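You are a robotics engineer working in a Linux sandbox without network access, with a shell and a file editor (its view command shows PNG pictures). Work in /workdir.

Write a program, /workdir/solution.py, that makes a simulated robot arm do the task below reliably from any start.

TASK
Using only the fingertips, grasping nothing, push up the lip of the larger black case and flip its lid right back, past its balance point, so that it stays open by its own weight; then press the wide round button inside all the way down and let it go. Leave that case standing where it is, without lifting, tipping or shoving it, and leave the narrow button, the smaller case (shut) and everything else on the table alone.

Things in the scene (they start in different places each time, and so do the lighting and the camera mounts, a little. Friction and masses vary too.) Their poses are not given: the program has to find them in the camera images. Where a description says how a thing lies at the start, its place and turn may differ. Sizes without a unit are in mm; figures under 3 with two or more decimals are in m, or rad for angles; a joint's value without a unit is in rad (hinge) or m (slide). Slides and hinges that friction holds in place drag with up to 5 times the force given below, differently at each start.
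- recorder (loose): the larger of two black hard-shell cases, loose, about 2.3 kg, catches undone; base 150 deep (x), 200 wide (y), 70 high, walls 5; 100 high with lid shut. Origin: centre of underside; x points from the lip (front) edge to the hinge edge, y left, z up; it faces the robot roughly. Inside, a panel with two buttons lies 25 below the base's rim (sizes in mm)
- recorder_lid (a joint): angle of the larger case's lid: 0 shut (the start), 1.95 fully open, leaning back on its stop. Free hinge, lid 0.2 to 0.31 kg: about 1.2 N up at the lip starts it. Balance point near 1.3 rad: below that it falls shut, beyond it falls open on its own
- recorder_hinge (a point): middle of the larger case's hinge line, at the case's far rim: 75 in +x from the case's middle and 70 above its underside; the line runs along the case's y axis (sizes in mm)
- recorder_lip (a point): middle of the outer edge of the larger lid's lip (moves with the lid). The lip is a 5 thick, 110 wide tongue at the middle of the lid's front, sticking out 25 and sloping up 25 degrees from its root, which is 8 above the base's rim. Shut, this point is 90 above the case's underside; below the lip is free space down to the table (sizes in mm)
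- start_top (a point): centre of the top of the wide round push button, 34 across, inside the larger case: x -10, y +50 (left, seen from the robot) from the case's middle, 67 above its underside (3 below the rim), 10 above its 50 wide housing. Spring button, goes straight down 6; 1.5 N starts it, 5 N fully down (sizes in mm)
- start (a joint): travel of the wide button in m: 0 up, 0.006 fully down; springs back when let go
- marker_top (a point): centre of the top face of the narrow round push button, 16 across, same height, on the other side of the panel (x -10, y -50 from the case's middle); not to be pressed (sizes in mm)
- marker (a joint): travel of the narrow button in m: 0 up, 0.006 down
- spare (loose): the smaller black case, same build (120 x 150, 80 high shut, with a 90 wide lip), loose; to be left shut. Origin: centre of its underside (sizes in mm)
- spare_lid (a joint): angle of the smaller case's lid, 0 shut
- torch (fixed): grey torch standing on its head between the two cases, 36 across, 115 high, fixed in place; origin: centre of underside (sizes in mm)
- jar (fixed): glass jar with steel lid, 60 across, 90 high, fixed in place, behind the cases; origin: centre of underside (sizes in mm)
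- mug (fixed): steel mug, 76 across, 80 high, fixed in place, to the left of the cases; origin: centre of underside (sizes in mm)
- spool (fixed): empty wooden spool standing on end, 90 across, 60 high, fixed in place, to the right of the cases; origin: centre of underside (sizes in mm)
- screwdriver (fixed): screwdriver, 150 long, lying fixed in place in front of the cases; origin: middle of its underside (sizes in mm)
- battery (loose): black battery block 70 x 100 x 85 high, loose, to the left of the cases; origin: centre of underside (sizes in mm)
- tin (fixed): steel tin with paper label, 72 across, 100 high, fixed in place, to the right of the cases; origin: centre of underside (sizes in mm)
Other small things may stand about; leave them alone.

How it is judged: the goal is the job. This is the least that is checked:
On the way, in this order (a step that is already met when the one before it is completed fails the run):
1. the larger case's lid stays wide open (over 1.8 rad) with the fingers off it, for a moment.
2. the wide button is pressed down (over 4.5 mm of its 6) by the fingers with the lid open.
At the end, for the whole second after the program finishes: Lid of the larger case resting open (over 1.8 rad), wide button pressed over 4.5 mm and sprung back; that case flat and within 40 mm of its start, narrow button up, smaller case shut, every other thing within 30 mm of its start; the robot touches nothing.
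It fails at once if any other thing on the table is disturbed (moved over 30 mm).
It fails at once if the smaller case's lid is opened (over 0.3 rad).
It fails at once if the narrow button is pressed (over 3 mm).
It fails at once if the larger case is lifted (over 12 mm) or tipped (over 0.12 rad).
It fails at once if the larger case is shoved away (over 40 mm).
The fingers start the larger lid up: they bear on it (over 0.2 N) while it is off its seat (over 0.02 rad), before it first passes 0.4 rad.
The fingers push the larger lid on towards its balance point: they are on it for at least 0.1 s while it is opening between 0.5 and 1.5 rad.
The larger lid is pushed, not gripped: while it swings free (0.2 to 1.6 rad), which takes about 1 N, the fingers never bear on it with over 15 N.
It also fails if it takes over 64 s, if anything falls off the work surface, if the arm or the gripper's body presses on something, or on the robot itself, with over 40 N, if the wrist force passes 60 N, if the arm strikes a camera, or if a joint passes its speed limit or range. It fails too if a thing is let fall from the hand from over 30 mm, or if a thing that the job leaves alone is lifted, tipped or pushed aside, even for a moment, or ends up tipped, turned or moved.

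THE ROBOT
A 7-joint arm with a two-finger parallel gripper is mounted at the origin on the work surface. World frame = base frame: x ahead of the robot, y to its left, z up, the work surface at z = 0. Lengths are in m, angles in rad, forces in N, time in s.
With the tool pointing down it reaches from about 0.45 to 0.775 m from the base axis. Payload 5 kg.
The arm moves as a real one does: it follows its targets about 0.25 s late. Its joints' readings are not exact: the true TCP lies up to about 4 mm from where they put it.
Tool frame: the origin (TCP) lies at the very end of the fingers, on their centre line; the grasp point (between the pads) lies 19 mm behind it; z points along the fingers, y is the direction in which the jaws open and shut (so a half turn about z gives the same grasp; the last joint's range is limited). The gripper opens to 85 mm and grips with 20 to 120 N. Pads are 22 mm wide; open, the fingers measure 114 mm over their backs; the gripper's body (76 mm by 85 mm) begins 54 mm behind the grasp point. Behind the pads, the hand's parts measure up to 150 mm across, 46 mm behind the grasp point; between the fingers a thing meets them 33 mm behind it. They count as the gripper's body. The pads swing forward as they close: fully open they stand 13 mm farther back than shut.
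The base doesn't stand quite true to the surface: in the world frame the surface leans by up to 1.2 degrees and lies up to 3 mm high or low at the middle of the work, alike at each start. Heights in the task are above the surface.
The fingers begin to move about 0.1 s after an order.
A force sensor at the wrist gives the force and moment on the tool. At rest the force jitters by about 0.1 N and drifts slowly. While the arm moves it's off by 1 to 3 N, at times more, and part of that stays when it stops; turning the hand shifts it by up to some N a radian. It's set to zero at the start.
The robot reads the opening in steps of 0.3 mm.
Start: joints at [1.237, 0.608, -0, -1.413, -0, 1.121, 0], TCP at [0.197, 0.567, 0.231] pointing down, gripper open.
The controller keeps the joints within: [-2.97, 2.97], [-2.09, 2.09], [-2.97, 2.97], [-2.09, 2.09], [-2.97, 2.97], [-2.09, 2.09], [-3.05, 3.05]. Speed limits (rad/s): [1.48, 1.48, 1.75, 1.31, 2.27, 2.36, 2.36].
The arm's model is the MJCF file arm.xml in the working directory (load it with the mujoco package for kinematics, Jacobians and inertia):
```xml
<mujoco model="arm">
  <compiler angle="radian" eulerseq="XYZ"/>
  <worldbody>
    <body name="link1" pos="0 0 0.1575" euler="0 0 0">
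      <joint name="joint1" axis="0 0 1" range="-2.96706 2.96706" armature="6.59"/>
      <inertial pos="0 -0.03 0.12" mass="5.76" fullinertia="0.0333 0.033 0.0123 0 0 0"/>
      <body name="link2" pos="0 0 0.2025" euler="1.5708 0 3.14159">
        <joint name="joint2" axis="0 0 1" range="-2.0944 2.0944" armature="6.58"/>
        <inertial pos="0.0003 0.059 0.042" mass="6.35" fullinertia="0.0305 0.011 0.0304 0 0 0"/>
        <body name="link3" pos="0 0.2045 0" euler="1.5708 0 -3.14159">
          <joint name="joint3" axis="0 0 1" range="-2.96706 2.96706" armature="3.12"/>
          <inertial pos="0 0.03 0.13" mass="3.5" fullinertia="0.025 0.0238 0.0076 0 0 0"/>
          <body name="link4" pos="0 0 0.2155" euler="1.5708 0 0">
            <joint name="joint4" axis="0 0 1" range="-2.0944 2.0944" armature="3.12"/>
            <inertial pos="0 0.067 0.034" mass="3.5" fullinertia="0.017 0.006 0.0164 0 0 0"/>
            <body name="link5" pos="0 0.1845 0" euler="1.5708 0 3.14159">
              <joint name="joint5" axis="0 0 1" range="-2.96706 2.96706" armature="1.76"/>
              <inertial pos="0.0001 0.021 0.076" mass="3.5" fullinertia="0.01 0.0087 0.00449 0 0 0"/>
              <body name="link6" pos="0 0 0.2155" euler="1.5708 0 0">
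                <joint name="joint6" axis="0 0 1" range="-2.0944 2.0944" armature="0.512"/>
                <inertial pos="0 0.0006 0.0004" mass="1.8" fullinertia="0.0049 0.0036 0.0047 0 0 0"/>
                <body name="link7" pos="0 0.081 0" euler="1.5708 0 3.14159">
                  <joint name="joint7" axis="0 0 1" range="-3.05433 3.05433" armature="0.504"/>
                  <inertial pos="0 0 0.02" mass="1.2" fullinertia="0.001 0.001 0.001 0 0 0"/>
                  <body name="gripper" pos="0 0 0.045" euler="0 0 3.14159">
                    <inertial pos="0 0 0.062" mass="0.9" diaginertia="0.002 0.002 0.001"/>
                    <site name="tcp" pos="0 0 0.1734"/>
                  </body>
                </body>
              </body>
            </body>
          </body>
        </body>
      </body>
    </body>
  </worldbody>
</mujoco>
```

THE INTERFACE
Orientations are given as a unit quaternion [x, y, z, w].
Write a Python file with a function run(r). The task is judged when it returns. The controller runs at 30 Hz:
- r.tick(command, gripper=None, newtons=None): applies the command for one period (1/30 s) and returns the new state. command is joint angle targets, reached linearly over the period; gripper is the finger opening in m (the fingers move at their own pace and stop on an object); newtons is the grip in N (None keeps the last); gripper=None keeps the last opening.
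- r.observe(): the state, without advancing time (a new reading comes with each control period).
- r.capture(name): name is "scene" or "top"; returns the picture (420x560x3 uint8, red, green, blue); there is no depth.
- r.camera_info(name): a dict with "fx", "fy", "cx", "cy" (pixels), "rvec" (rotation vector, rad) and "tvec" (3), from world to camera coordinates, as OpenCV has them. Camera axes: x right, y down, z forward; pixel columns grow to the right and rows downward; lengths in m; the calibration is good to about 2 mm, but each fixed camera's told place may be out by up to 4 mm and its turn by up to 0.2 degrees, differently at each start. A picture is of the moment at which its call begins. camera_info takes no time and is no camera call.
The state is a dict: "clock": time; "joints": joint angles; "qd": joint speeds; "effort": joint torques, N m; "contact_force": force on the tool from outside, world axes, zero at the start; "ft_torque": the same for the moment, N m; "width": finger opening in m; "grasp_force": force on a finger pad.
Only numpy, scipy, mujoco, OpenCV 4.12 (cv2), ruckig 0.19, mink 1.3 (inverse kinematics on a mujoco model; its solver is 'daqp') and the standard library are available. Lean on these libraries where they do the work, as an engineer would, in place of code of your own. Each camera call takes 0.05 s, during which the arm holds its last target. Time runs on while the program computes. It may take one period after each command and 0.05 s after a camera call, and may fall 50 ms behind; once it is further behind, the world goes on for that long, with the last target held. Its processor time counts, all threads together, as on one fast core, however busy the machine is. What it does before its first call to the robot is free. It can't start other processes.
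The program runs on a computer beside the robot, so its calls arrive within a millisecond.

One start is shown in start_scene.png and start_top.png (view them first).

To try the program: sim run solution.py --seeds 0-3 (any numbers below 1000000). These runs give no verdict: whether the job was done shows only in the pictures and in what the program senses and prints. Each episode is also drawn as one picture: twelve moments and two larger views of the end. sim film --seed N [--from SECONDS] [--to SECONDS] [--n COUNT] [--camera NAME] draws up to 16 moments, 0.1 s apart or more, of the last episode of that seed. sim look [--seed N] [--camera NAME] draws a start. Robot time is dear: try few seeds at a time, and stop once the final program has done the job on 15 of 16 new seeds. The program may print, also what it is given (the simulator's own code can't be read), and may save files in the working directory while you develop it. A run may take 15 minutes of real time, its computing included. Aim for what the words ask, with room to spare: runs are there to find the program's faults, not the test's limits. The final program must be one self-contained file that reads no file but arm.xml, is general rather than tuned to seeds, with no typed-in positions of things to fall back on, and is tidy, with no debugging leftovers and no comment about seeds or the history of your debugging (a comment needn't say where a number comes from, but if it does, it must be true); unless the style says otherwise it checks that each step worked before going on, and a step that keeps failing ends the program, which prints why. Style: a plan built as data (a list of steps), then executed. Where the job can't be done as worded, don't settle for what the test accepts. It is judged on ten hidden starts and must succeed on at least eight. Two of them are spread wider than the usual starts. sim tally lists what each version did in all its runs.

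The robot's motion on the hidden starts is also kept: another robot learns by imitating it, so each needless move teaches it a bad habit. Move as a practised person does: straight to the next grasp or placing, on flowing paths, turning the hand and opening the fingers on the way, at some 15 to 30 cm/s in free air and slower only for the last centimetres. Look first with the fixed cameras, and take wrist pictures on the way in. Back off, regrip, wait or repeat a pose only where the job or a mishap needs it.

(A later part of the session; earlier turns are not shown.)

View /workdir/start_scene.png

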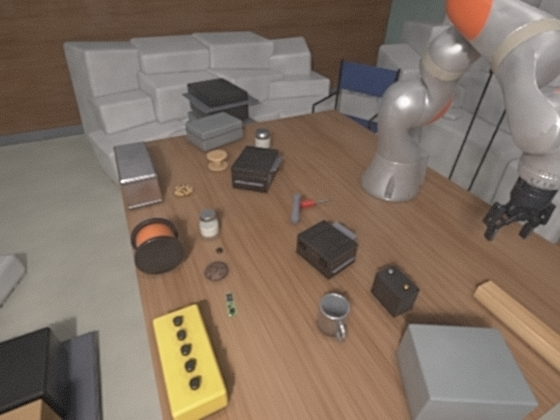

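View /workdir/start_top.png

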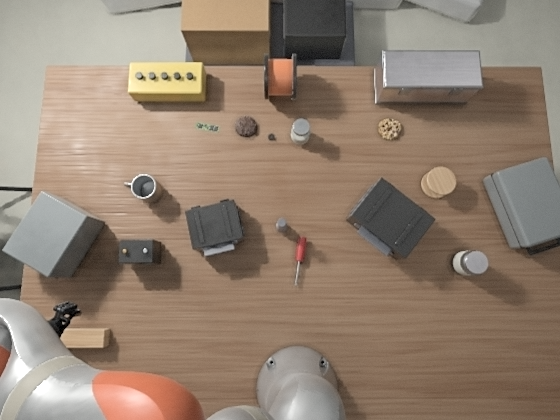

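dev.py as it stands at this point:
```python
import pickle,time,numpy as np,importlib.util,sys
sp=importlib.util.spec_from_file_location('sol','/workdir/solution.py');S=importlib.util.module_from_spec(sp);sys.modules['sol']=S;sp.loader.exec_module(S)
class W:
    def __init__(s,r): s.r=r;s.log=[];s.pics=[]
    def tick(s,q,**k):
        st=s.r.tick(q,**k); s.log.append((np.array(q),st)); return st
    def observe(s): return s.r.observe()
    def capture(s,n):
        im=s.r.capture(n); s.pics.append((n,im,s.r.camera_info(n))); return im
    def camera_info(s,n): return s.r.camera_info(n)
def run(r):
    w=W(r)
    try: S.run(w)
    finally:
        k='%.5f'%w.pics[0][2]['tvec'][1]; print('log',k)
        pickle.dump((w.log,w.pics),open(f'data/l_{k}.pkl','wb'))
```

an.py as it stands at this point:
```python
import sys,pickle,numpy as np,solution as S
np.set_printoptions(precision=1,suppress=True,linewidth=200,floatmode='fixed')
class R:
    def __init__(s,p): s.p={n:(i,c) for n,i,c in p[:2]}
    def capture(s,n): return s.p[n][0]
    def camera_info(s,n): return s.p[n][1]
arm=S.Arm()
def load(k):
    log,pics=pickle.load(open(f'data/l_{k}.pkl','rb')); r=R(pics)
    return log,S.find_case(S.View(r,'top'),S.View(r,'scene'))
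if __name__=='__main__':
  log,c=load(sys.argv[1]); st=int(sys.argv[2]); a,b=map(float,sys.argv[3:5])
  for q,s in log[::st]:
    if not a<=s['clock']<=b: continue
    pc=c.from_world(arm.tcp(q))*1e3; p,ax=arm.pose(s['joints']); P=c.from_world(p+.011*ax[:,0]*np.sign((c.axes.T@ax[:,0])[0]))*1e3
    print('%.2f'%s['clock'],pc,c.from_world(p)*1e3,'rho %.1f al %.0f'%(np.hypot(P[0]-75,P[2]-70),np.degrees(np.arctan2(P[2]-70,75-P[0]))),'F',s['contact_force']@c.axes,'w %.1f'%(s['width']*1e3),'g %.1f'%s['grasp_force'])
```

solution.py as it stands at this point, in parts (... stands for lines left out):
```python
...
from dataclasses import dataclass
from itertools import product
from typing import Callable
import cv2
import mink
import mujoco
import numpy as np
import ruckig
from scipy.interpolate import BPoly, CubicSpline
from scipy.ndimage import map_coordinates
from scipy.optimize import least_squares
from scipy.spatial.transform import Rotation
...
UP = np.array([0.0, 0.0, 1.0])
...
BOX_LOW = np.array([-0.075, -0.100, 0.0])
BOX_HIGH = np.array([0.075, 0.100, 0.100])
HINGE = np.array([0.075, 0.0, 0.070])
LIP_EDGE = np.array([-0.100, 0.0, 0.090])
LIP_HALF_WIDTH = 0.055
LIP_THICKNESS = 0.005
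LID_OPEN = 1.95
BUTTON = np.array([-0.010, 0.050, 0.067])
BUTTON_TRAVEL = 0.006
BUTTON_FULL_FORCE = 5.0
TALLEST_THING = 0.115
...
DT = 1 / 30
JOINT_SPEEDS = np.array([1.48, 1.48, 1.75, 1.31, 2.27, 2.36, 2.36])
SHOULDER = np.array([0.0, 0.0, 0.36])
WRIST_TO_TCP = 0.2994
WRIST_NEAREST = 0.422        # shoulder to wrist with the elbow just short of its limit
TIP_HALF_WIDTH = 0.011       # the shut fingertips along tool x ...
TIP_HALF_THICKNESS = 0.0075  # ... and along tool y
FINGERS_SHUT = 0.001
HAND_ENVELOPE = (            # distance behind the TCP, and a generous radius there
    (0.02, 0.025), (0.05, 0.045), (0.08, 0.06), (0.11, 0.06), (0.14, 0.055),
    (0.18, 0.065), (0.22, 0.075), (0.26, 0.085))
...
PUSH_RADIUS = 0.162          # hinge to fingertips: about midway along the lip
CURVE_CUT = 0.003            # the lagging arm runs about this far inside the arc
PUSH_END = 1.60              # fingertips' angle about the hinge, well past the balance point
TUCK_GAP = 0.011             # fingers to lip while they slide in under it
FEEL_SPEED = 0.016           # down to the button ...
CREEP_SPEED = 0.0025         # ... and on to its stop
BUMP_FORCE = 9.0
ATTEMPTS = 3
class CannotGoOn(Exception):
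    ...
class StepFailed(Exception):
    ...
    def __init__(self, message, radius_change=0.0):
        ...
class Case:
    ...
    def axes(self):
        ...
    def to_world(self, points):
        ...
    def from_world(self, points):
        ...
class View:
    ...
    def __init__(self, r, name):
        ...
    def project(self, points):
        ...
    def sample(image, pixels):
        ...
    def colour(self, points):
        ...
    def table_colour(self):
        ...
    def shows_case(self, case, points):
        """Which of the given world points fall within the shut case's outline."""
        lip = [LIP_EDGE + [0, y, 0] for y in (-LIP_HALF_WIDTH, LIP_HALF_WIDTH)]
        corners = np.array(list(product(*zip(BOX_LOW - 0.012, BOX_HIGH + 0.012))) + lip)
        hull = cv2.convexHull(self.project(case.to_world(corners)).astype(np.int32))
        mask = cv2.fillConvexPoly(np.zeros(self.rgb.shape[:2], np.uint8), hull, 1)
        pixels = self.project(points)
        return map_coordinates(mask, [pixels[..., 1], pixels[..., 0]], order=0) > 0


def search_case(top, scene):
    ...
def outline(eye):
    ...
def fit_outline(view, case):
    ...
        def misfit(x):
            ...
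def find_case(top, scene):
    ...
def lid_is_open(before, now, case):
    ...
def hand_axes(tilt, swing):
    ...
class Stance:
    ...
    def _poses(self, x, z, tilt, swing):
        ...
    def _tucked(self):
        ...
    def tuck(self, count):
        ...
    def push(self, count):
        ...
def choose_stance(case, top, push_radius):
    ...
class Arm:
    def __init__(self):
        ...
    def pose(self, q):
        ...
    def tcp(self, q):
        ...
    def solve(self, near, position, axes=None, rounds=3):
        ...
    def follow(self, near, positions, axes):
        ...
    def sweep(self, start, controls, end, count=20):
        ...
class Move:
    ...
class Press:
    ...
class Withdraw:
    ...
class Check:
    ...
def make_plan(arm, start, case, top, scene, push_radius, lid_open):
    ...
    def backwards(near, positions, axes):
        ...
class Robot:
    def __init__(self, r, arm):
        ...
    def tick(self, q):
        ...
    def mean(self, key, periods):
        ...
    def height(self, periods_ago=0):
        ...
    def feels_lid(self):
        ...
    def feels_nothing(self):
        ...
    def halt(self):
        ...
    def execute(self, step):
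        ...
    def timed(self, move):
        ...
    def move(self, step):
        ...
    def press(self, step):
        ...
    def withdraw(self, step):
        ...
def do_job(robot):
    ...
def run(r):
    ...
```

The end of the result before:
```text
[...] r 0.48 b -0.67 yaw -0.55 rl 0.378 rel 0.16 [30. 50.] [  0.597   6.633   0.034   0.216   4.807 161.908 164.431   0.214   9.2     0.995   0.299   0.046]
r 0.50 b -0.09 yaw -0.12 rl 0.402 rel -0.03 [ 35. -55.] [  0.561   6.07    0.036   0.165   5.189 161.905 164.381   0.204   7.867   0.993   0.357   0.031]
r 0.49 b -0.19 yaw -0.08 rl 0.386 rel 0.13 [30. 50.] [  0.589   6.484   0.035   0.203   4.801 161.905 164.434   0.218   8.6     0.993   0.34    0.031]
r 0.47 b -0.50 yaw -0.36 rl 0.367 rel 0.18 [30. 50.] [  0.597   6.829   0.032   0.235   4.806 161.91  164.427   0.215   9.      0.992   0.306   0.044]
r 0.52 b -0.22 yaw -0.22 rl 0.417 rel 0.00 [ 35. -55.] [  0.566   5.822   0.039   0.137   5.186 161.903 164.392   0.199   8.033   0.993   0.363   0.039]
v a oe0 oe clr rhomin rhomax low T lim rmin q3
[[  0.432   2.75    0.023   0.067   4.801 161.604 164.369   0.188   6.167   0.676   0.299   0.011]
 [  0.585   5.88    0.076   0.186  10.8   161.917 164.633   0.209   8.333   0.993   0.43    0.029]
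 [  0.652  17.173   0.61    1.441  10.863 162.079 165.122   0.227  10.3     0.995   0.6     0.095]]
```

```bash
cd /workdir; python - <<'E'
s=open('solution.py').read()
s=s.replace('''        lip = [LIP_EDGE + [0, y, 0] for y in (-LIP_HALF_WIDTH, LIP_HALF_WIDTH)]
        corners = np.array(list(product(*zip(BOX_LOW - 0.012, BOX_HIGH + 0.012))) + lip)
''','''        margin = 0.012
        lip = [LIP_EDGE + [-margin, side * (LIP_HALF_WIDTH + margin), 0] for side in (-1, 1)]
        corners = np.array(list(product(*zip(BOX_LOW - margin, BOX_HIGH + margin))) + lip)
''').replace("fall within the shut case's outline.","fall within the shut case's outline, or just beside it.")
open('solution.py','w').write(s)
E
python off3.py | sed -E 's/^([0-9]+) .*rel ([-0-9.]+) (\[.*\]).*/\1 \2 \3/' | paste - - - -; sim run dev.py --seeds 2,3,8,114
```

```text
0 0.86 [55.  0.]	1 -1.04 [55.  0.]	2 0.26 [45. 40.]	3 -0.45 [ 45. -20.]
4 -0.38 [ 55. -20.]	5 0.35 [55. 25.]	6 0.25 [55. 25.]	7 -0.61 [ 55. -20.]
8 0.85 [55. 15.]	9 -0.10 [ 45. -45.]	10 -0.60 [ 55. -15.]	11 -1.28 [55.  0.]
12 0.98 [55. 10.]	13 0.51 [55. 15.]	14 -0.75 [55.  0.]	15 -0.55 [ 55. -10.]
16 -1.11 [55.  0.]	17 -0.78 [ 55. -15.]	18 0.63 [55. 10.]	19 -0.47 [ 55. -15.]
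20 -0.95 [ 55. -10.]	21 0.62 [55. 10.]	22 0.60 [55. 25.]	23 -0.34 [ 55. -35.]
24 -0.94 [55. -5.]	25 -0.43 [ 55. -35.]	26 0.56 [55. 25.]	27 0.99 [55.  0.]
28 -0.43 [ 55. -20.]	29 -0.70 [ 55. -15.]	30 0.14 [50. 40.]	31 -0.79 [55. -5.]
32 -0.39 [ 55. -25.]	33 -0.35 [ 55. -35.]	34 -0.09 [ 50. -40.]	35 -0.99 [55. -5.]
36 0.56 [55. 25.]	37 -0.64 [ 55. -25.]	38 -1.09 [55.  0.]	39 0.05 [45. 45.]
seed 2: ran (15.32 s, 0.32 s of it while the program computed)
  peaks (forces smoothed over 0.04 s; joint_speed as a share of its limit): {'wrist_N': 26.28, 'joint_speed': 0.64}
  printed:
    larger case at [0.506 0.292 0.001], turned 0.15 rad
    slide under the lip: bumped into something (18 N)
    not so: the lid stays open
    not so: the lid rests on the fingers
    stopped: 3 attempts failed
    log 0.55711
seed 3: ran (13.06 s, 0.11 s of it while the program computed)
  peaks (forces smoothed over 0.04 s; joint_speed as a share of its limit): {'wrist_N': 12.21, 'joint_speed': 0.58}
  printed:
    larger case at [ 0.473 -0.235 -0.001], turned -0.25 rad
    button pressed 5.9 mm, to its stop at 8.1 N
    done: the lid is open and the wide button has been pressed and let go
    log 0.54271
seed 8: ran (16.78 s, 0.35 s of it while the program computed)
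  peaks (forces smoothed over 0.04 s; joint_speed as a share of its limit): {'wrist_N': 3.95, 'joint_speed': 0.64}
  printed:
    larger case at [ 0.492  0.273 -0.   ], turned 0.43 rad
    not so: the lid stays open
    not so: the lid rests on the fingers
    not so: the lid rests on the fingers
    stopped: 3 attempts failed
    log 0.55985
seed 114: ran (13.01 s, 0.16 s of it while the program computed)
  peaks (forces smoothed over 0.04 s; joint_speed as a share of its limit): {'wrist_N': 13.1, 'joint_speed': 0.58}
  printed:
    larger case at [ 0.516 -0.151 -0.002], turned 0.18 rad
    button pressed 6.1 mm, to its stop at 9.1 N
    done: the lid is open and the wide button has been pressed and let go
    log 0.53996
seed 2 drawn, picture: /workdir/pics/film_46_2.png
seed 3 drawn, picture: /workdir/pics/film_46_3.png
seed 8 drawn, picture: /workdir/pics/film_46_8.png
seed 114 drawn, picture: /workdir/pics/film_46_114.png
4 run
```

View /workdir/pics/film_46_2.png

View /workdir/pics/film_46_8.png

```bash
cd /workdir; python an.py 0.55711 2 1.9 4; echo; python an.py 0.55711 4 4 9;echo;  python an.py 0.55985 4 2.5 7.5
```

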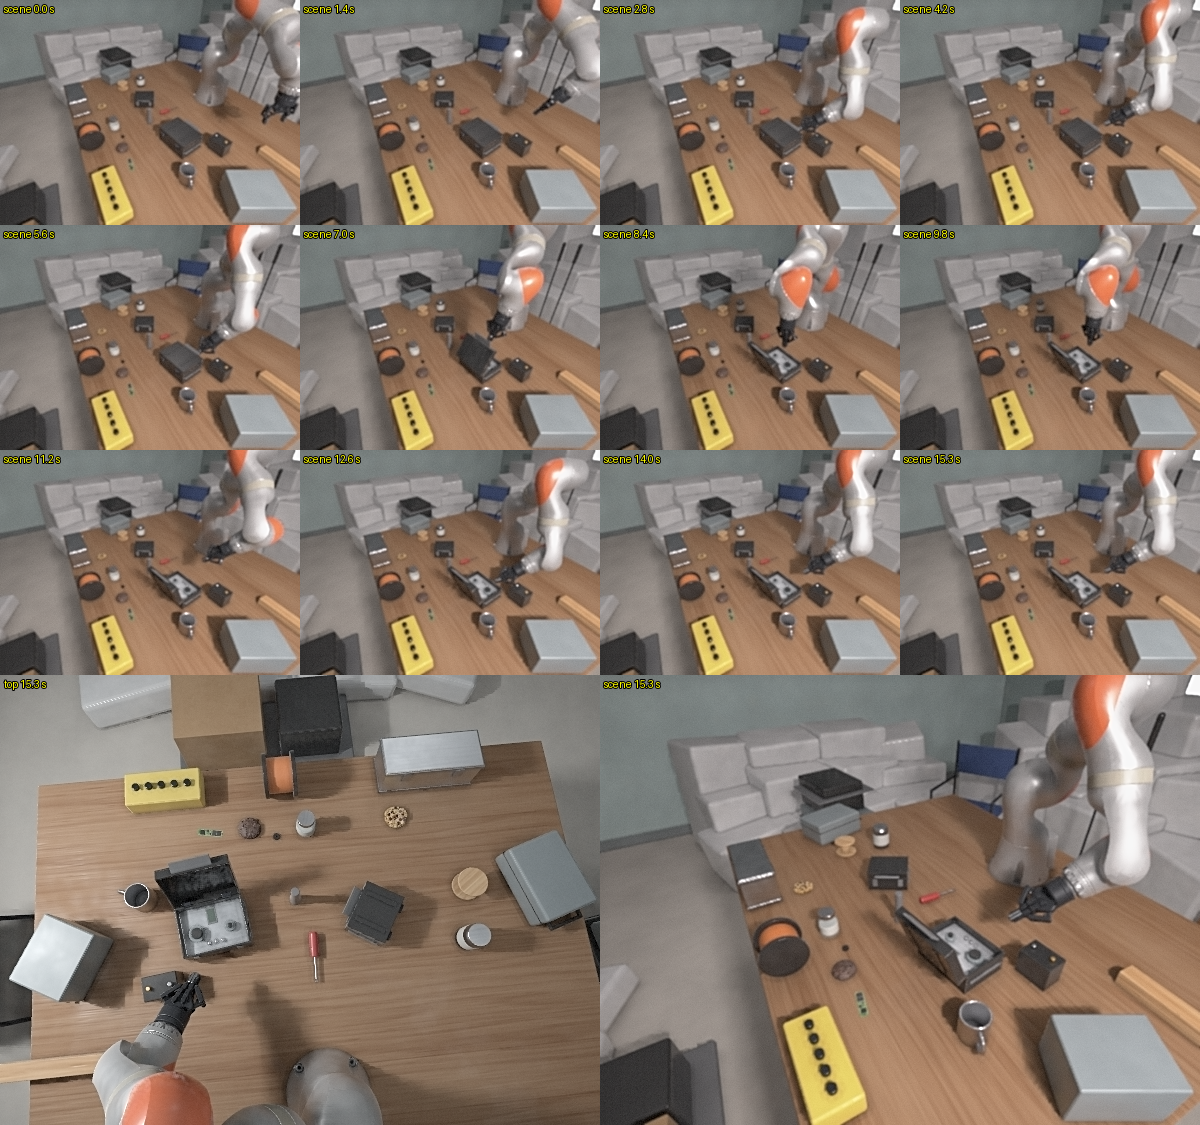

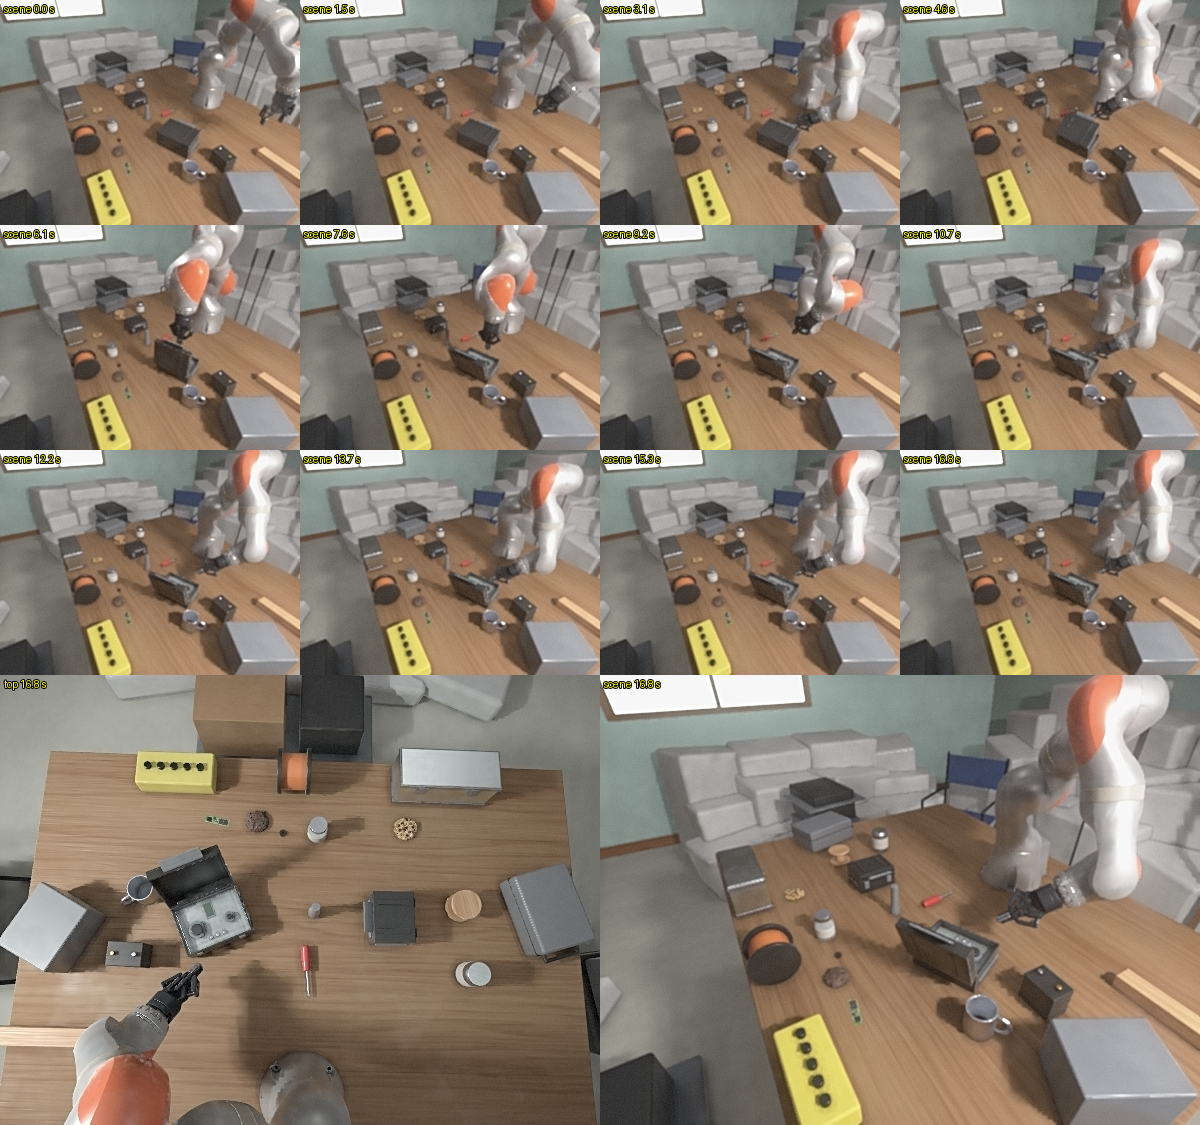

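```text
1.96 [-150.7   30.8  124.0] [-161.3   48.2  181.6] rho 261.1 al 28 F [-1.8 -0.6  1.0] w 1.1 g 0.0
2.02 [-146.3   30.3  108.6] [-157.5   42.3  166.5] rho 250.8 al 25 F [-1.5  1.7 -0.6] w 1.1 g 0.0
2.09 [-141.7   30.1   95.9] [-153.8   38.3  150.8] rho 240.8 al 22 F [ 0.8 -0.3 -0.6] w 1.1 g 0.0
2.16 [-136.8   30.0   86.0] [-150.0   35.7  135.3] rho 231.7 al 19 F [-0.3  0.3 -0.5] w 1.1 g 0.0
2.23 [-131.9   30.0   78.9] [-146.2   33.9  120.9] rho 223.6 al 16 F [-0.2  1.5 -1.9] w 1.1 g 0.0
2.29 [-127.3   30.0   74.3] [-142.2   32.6  108.1] rho 216.4 al 13 F [ 1.2 -0.0 -2.2] w 1.1 g 0.0
2.36 [-122.8   30.0   71.1] [-138.0   31.8   97.4] rho 210.1 al 10 F [-0.4  0.9 -1.0] w 1.1 g 0.0
2.42 [-117.8   30.0   68.7] [-133.8   31.2   88.9] rho 204.5 al 8 F [-0.6  1.6 -0.0] w 1.1 g 0.0
2.49 [-112.9   30.0   66.2] [-129.4   30.8   82.2] rho 199.3 al 6 F [-0.8  0.1 -0.6] w 1.1 g 0.0
2.56 [-108.0   30.0   63.8] [-124.9   30.6   77.0] rho 194.3 al 5 F [-0.3 -0.1  0.4] w 1.1 g 0.0
2.62 [-103.1   30.0   61.3] [-120.2   30.4   72.8] rho 189.3 al 4 F [-0.5 -0.2 -0.1] w 1.1 g 0.0
2.69 [-98.9  30.0  59.3] [-115.5   30.4   69.3] rho 184.4 al 3 F [-0.8  0.1 -0.7] w 1.1 g 0.0
2.76 [-96.6  30.0  58.1] [-110.6   30.1   66.7] rho 179.4 al 2 F [-8.9 -3.8 32.4] w 1.1 g 0.0
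2.83 [-110.6   30.1   66.7] [-106.3   29.9   64.3] rho 175.1 al 1 F [ 0.8 -0.7 -3.5] w 1.1 g 0.0
2.89 [-111.1   30.4   67.0] [-105.7   29.8   63.5] rho 174.4 al 1 F [ 0.2 -2.4 -1.2] w 1.1 g 0.0
2.96 [-112.9   31.4   68.3] [-106.9   29.9   64.1] rho 175.6 al 1 F [ 0.1 -2.5 -0.6] w 1.1 g 0.0
3.02 [-116.6   33.6   70.9] [-108.4   30.2   65.2] rho 177.1 al 1 F [ 0.7 -2.6 -0.8] w 1.1 g 0.0
3.09 [-122.3   36.8   74.8] [-110.3   30.9   66.5] rho 179.1 al 2 F [ 0.8  0.1 -0.3] w 1.1 g 0.0
3.16 [-129.2   40.7   79.6] [-113.0   32.1   68.4] rho 181.9 al 2 F [ 0.8 -0.7  0.1] w 1.1 g 0.0
3.23 [-136.6   44.9   84.8] [-116.8   34.1   71.1] rho 185.8 al 3 F [ 0.6 -1.3 -0.7] w 1.1 g 0.0
3.29 [-143.6   48.9   89.6] [-121.7   36.8   74.6] rho 190.9 al 4 F [ 0.7 -1.0 -1.1] w 1.1 g 0.0
3.36 [-149.2   52.1   93.6] [-127.3   40.1   78.6] rho 196.8 al 5 F [-0.0 -0.6  0.4] w 1.1 g 0.0
3.42 [-152.9   54.2   96.2] [-133.3   43.5   82.8] rho 203.2 al 6 F [-0.7  0.2  0.3] w 1.1 g 0.0
3.49 [-154.7   55.3   97.4] [-139.0   46.9   86.8] rho 209.4 al 7 F [-1.0  0.6  0.2] w 1.1 g 0.0
3.56 [-155.2   55.5   97.7] [-144.0   49.7   90.3] rho 214.7 al 8 F [ 0.2  0.9 -0.0] w 1.1 g 0.0
3.74 [-155.2   55.5   97.8] [-151.9   53.9   95.6] rho 223.3 al 9 F [-0.3 -0.2 -0.1] w 1.1 g 0.0
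3.81 [-154.8   55.2   97.8] [-153.2   54.6   96.4] rho 224.7 al 9 F [-0.3  0.9  0.3] w 1.1 g 0.0
3.88 [-153.3   53.7   97.8] [-153.9   54.9   97.0] rho 225.5 al 9 F [-0.4  0.6  0.3] w 1.1 g 0.0
3.94 [-150.8   50.5   97.8] [-154.1   54.9   97.2] rho 225.7 al 9 F [0.3 0.7 0.0] w 1.1 g 0.0

4.01 [-149.1   44.8   97.8] [-153.7   54.1   97.4] rho 225.3 al 9 F [ 0.4  1.2 -0.7] w 1.1 g 0.0
4.14 [-153.5   30.7   97.6] [-151.7   49.1   97.5] rho 223.0 al 9 F [-0.9  1.3 -0.6] w 1.1 g 0.0
4.28 [-139.5   29.9   88.0] [-150.8   39.8   96.8] rho 221.5 al 9 F [-0.5  0.5  0.9] w 1.1 g 0.0
4.41 [-128.6   29.9   79.1] [-144.8   33.7   91.8] rho 214.2 al 8 F [-2.0 -0.3  0.3] w 1.1 g 0.0
4.54 [-120.4   29.9   71.9] [-136.0   31.2   84.8] rho 204.1 al 6 F [-0.9 -0.2  0.5] w 1.1 g 0.0
4.67 [-112.2   29.9   64.7] [-127.2   30.5   77.6] rho 194.5 al 4 F [0.0 0.0 1.3] w 1.1 g 0.0
4.81 [-104.6   29.9   58.0] [-118.8   30.2   70.4] rho 185.6 al 2 F [ 0.9  1.0 -0.6] w 1.1 g 0.0
4.94 [-102.1   29.9   55.8] [-111.0   30.1   63.6] rho 177.6 al 0 F [ 0.3 -0.0 -0.5] w 1.1 g 0.0
5.08 [-102.1   29.9   56.5] [-105.8   30.0   59.1] rho 172.5 al -1 F [ 0.3  0.2 -0.8] w 1.1 g 0.0
5.21 [-102.2   29.9   63.8] [-103.6   29.9   57.6] rho 170.2 al -2 F [-0.2 -0.2 -0.9] w 1.1 g 0.0
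5.34 [-102.0   29.9   75.8] [-102.7   29.9   60.8] rho 169.2 al -1 F [-0.4  0.3 -1.1] w 1.1 g 0.0
5.47 [-101.0   29.9   87.9] [-102.2   29.9   68.8] rho 168.7 al 2 F [ 0.0 -0.5 -2.9] w 1.1 g 1.0
5.61 [-99.2  29.9  99.9] [-101.5   29.8   79.3] rho 168.5 al 5 F [-0.8  1.0 -1.3] w 1.1 g 0.5
5.74 [-96.6  29.9 111.8] [-100.1   29.8   90.7] rho 168.5 al 9 F [ 0.3 -0.5 -1.2] w 1.1 g 0.5
5.88 [-93.4  29.9 123.0] [-98.1  29.7 102.4] rho 168.7 al 13 F [-0.1 -1.4 -1.2] w 1.1 g 0.5
6.01 [-88.1  29.9 137.0] [-95.4  29.7 114.0] rho 168.9 al 17 F [-1.1 -0.1 -2.2] w 1.1 g 0.5
6.14 [-79.9  29.9 153.9] [-91.3  29.5 126.6] rho 169.0 al 22 F [-1.7  0.6 -2.1] w 1.1 g 0.5
6.28 [-69.7  29.9 169.8] [-85.0  29.4 141.4] rho 168.9 al 27 F [-1.3 -1.4 -1.6] w 1.1 g 0.5
6.41 [-57.8  29.9 184.7] [-76.5  29.2 156.8] rho 168.9 al 33 F [-1.5  0.0 -1.9] w 1.1 g 0.5
6.54 [-44.1  29.9 198.2] [-66.1  29.1 172.0] rho 169.0 al 39 F [ 1.0 -0.4 -1.3] w 1.1 g 0.4
6.67 [-28.6  29.9 210.3] [-53.8  29.0 186.2] rho 169.0 al 45 F [-1.7  0.2 -2.3] w 1.1 g 0.4
6.81 [-11.8  29.9 220.5] [-39.8  29.0 199.3] rho 169.0 al 52 F [1.8 1.0 0.6] w 1.1 g 0.4
6.94 [  5.6  29.9 228.5] [-24.3  29.0 210.8] rho 168.9 al 58 F [0.3 0.6 0.6] w 1.1 g 0.3
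7.08 [ 23.1  29.9 234.3] [ -7.7  29.1 220.3] rho 168.9 al 65 F [-0.1  0.5 -0.5] w 1.1 g 0.3
7.21 [ 40.6  29.9 237.9] [  9.5  29.3 227.9] rho 168.9 al 71 F [0.3 0.5 0.3] w 1.1 g 0.2
7.34 [ 56.7  29.9 239.7] [ 26.9  29.6 233.3] rho 168.8 al 77 F [-2.3  0.6 -0.1] w 1.1 g 0.1
7.47 [ 66.5  29.9 239.9] [ 43.6  29.8 236.8] rho 168.8 al 83 F [ 0.5 -1.1  0.6] w 1.1 g 0.1
7.61 [ 68.9  29.9 239.9] [ 56.6  29.8 238.5] rho 169.1 al 88 F [ 1.4 -0.6  1.9] w 1.1 g 0.0
7.74 [ 68.4  30.1 239.7] [ 64.0  29.8 239.3] rho 169.5 al 90 F [ 0.4 -0.2 -0.5] w 1.1 g 0.0
7.88 [ 62.4  31.6 237.0] [ 66.7  29.9 239.5] rho 169.6 al 91 F [ 0.0 -0.4  0.3] w 1.1 g 0.0
8.01 [ 48.4  35.2 229.7] [ 64.4  30.9 238.1] rho 168.1 al 90 F [0.6 0.0 1.2] w 1.1 g 0.0
8.14 [ 28.8  40.1 215.6] [ 56.0  33.3 233.4] rho 163.6 al 87 F [ 0.7 -0.1  1.5] w 1.1 g 0.0
8.28 [ 10.7  44.8 195.3] [ 41.6  37.3 223.6] rho 155.2 al 82 F [-0.6 -0.0  0.7] w 1.1 g 0.0
8.41 [ -2.2  48.0 170.2] [ 25.1  41.8 208.0] rho 143.3 al 74 F [0.5 0.0 0.7] w 1.1 g 0.0
8.54 [ -8.4  49.6 145.0] [ 10.3  45.6 187.0] rho 128.7 al 65 F [1.3 0.6 0.1] w 1.1 g 0.0
8.68 [ -9.9  50.0 128.2] [ -0.1  48.2 163.8] rho 113.6 al 56 F [0.2 0.9 0.3] w 1.1 g 0.0
8.86 [ -3.4  48.9 153.1] [ -7.0  49.6 138.0] rho 98.4 al 44 F [-1.6  0.1 -4.7] w 1.1 g 0.0
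8.99 [ -3.4  48.9 156.2] [ -6.0  49.4 141.8] rho 100.3 al 46 F [-1.2  0.1  0.4] w 1.1 g 0.0

2.58 [-130.7   30.0   81.4] [-142.4   34.3  124.0] rho 218.4 al 16 F [-0.6 -0.2 -2.7] w 1.1 g 0.0
2.71 [-122.7   30.0   72.7] [-135.5   31.7  100.3] rho 206.2 al 11 F [ 0.1  0.4 -1.8] w 1.1 g 0.0
2.84 [-113.8   30.0   66.2] [-128.2   30.7   84.4] rho 196.7 al 6 F [ 0.1 -1.4 -1.5] w 1.1 g 0.0
2.98 [-105.0   30.0   59.7] [-120.2   30.3   73.8] rho 187.8 al 4 F [-0.5  0.8 -0.8] w 1.1 g 0.0
3.11 [-99.1  30.0  55.4] [-111.8   30.3   65.8] rho 179.0 al 1 F [-0.7 -1.1  0.0] w 1.1 g 0.0
3.24 [-98.5  30.0  54.9] [-104.8   30.1   59.9] rho 172.0 al -1 F [ 0.7  0.7 -1.4] w 1.1 g 0.0
3.38 [-98.5  30.0  58.0] [-101.0   30.0   57.0] rho 168.3 al -2 F [ 0.4  0.6 -1.2] w 1.1 g 0.0
3.51 [-98.6  30.0  68.4] [-99.5  30.0  57.5] rho 166.8 al -2 F [-0.2  0.6 -1.5] w 1.1 g 0.0
3.64 [-98.2  30.0  80.4] [-98.9  30.0  63.2] rho 166.0 al 0 F [-0.1  0.5 -0.8] w 1.1 g 0.0
3.77 [-97.0  30.0  92.4] [-98.4  30.1  72.5] rho 165.7 al 3 F [-0.3 -0.5 -2.0] w 1.1 g 0.6
3.91 [-94.9  30.0 104.2] [-97.6  30.1  83.5] rho 165.7 al 7 F [ 1.2 -0.6 -2.5] w 1.1 g 0.6
4.04 [-92.1  30.0 115.8] [-96.1  30.1  94.9] rho 165.8 al 11 F [ 0.5  2.5 -1.3] w 1.1 g 0.5
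4.17 [-88.1  30.0 128.2] [-93.8  30.1 106.5] rho 166.0 al 15 F [-0.3  0.6 -2.1] w 1.1 g 0.5
4.31 [-80.7  30.0 145.3] [-90.6  30.1 118.6] rho 166.2 al 19 F [-0.5  0.2 -2.3] w 1.1 g 0.5
4.44 [-71.0  30.0 162.2] [-85.3  30.1 132.9] rho 166.3 al 25 F [-1.0  0.2 -1.8] w 1.1 g 0.5
4.58 [-59.7  30.0 177.3] [-77.7  30.0 148.6] rho 166.3 al 30 F [-0.1  0.8 -1.2] w 1.1 g 0.5
4.71 [-47.3  30.0 190.6] [-68.2  29.8 163.9] rho 166.3 al 37 F [-1.0  1.5 -2.2] w 1.1 g 0.5
4.84 [-33.9  30.0 202.1] [-57.2  29.7 178.0] rho 166.3 al 43 F [0.6 2.0 0.8] w 1.1 g 0.5
4.97 [-19.6  30.0 211.9] [-45.0  29.5 190.6] rho 166.3 al 49 F [-2.4  0.7 -0.8] w 1.1 g 0.5
5.11 [ -4.4  30.0 220.0] [-31.7  29.4 201.6] rho 166.1 al 55 F [-1.8  2.5 -1.4] w 1.1 g 0.4
5.24 [ 12.0  30.0 226.6] [-17.4  29.2 211.1] rho 165.7 al 60 F [-0.5  1.4 -1.1] w 1.1 g 0.4
5.38 [ 29.3  30.0 231.4] [ -1.9  29.0 218.9] rho 165.2 al 66 F [-2.7  0.3 -1.7] w 1.1 g 0.4
5.51 [ 46.0  30.0 234.1] [ 14.6  28.9 225.0] rho 164.5 al 72 F [-0.9  0.4 -0.3] w 1.1 g 0.3
5.64 [ 60.3  30.0 235.0] [ 31.4  28.8 229.3] rho 163.9 al 79 F [-1.7  0.8  0.3] w 1.1 g 0.2
5.78 [ 67.7  30.0 235.0] [ 47.1  29.1 231.9] rho 163.5 al 84 F [ 1.1 -0.1  0.3] w 1.1 g 0.1
5.91 [ 68.8  30.0 234.9] [ 58.7  29.4 233.4] rho 163.8 al 88 F [ 0.4 -0.1  0.2] w 1.1 g 0.0
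6.04 [ 67.6  30.3 234.5] [ 64.8  29.7 234.2] rho 164.3 al 90 F [-0.3 -0.0 -0.3] w 1.1 g 0.0
6.17 [ 59.7  32.3 231.4] [ 66.5  30.0 234.3] rho 164.4 al 91 F [0.9 0.1 0.2] w 1.1 g 0.0
6.31 [ 44.0  36.3 223.6] [ 62.9  31.4 232.7] rho 162.7 al 90 F [1.4 0.6 0.2] w 1.1 g 0.0
6.44 [ 24.2  41.3 209.2] [ 53.0  34.1 227.7] rho 158.0 al 86 F [ 0.2 -0.1  1.0] w 1.1 g 0.0
6.58 [  7.0  45.7 188.6] [ 37.8  38.2 217.5] rho 149.8 al 80 F [1.4 0.4 0.0] w 1.1 g 0.0
6.71 [ -4.4  48.6 163.0] [ 21.4  42.5 201.5] rho 138.2 al 72 F [ 1.4 -0.7  0.6] w 1.1 g 0.0
6.84 [ -9.0  49.8 139.8] [  7.5  46.1 180.2] rho 123.8 al 63 F [-2.0  0.3 -0.4] w 1.1 g 0.0
6.97 [ -9.9  50.0 125.0] [ -1.7  48.3 157.7] rho 109.6 al 53 F [-0.5 -0.0 -0.2] w 1.1 g 0.0
7.16 [ -3.3  48.7 152.8] [ -7.4  49.5 136.7] rho 97.6 al 43 F [-0.9  0.6 -4.0] w 1.1 g 0.0
7.29 [ -3.3  48.7 157.9] [ -5.4  49.1 143.6] rho 101.1 al 47 F [ 0.9 -0.0 -1.1] w 1.1 g 0.0
7.42 [ -3.3  48.7 172.8] [ -4.1  48.9 151.8] rho 106.5 al 50 F [-0.7  0.6 -0.8] w 1.1 g 0.0
```

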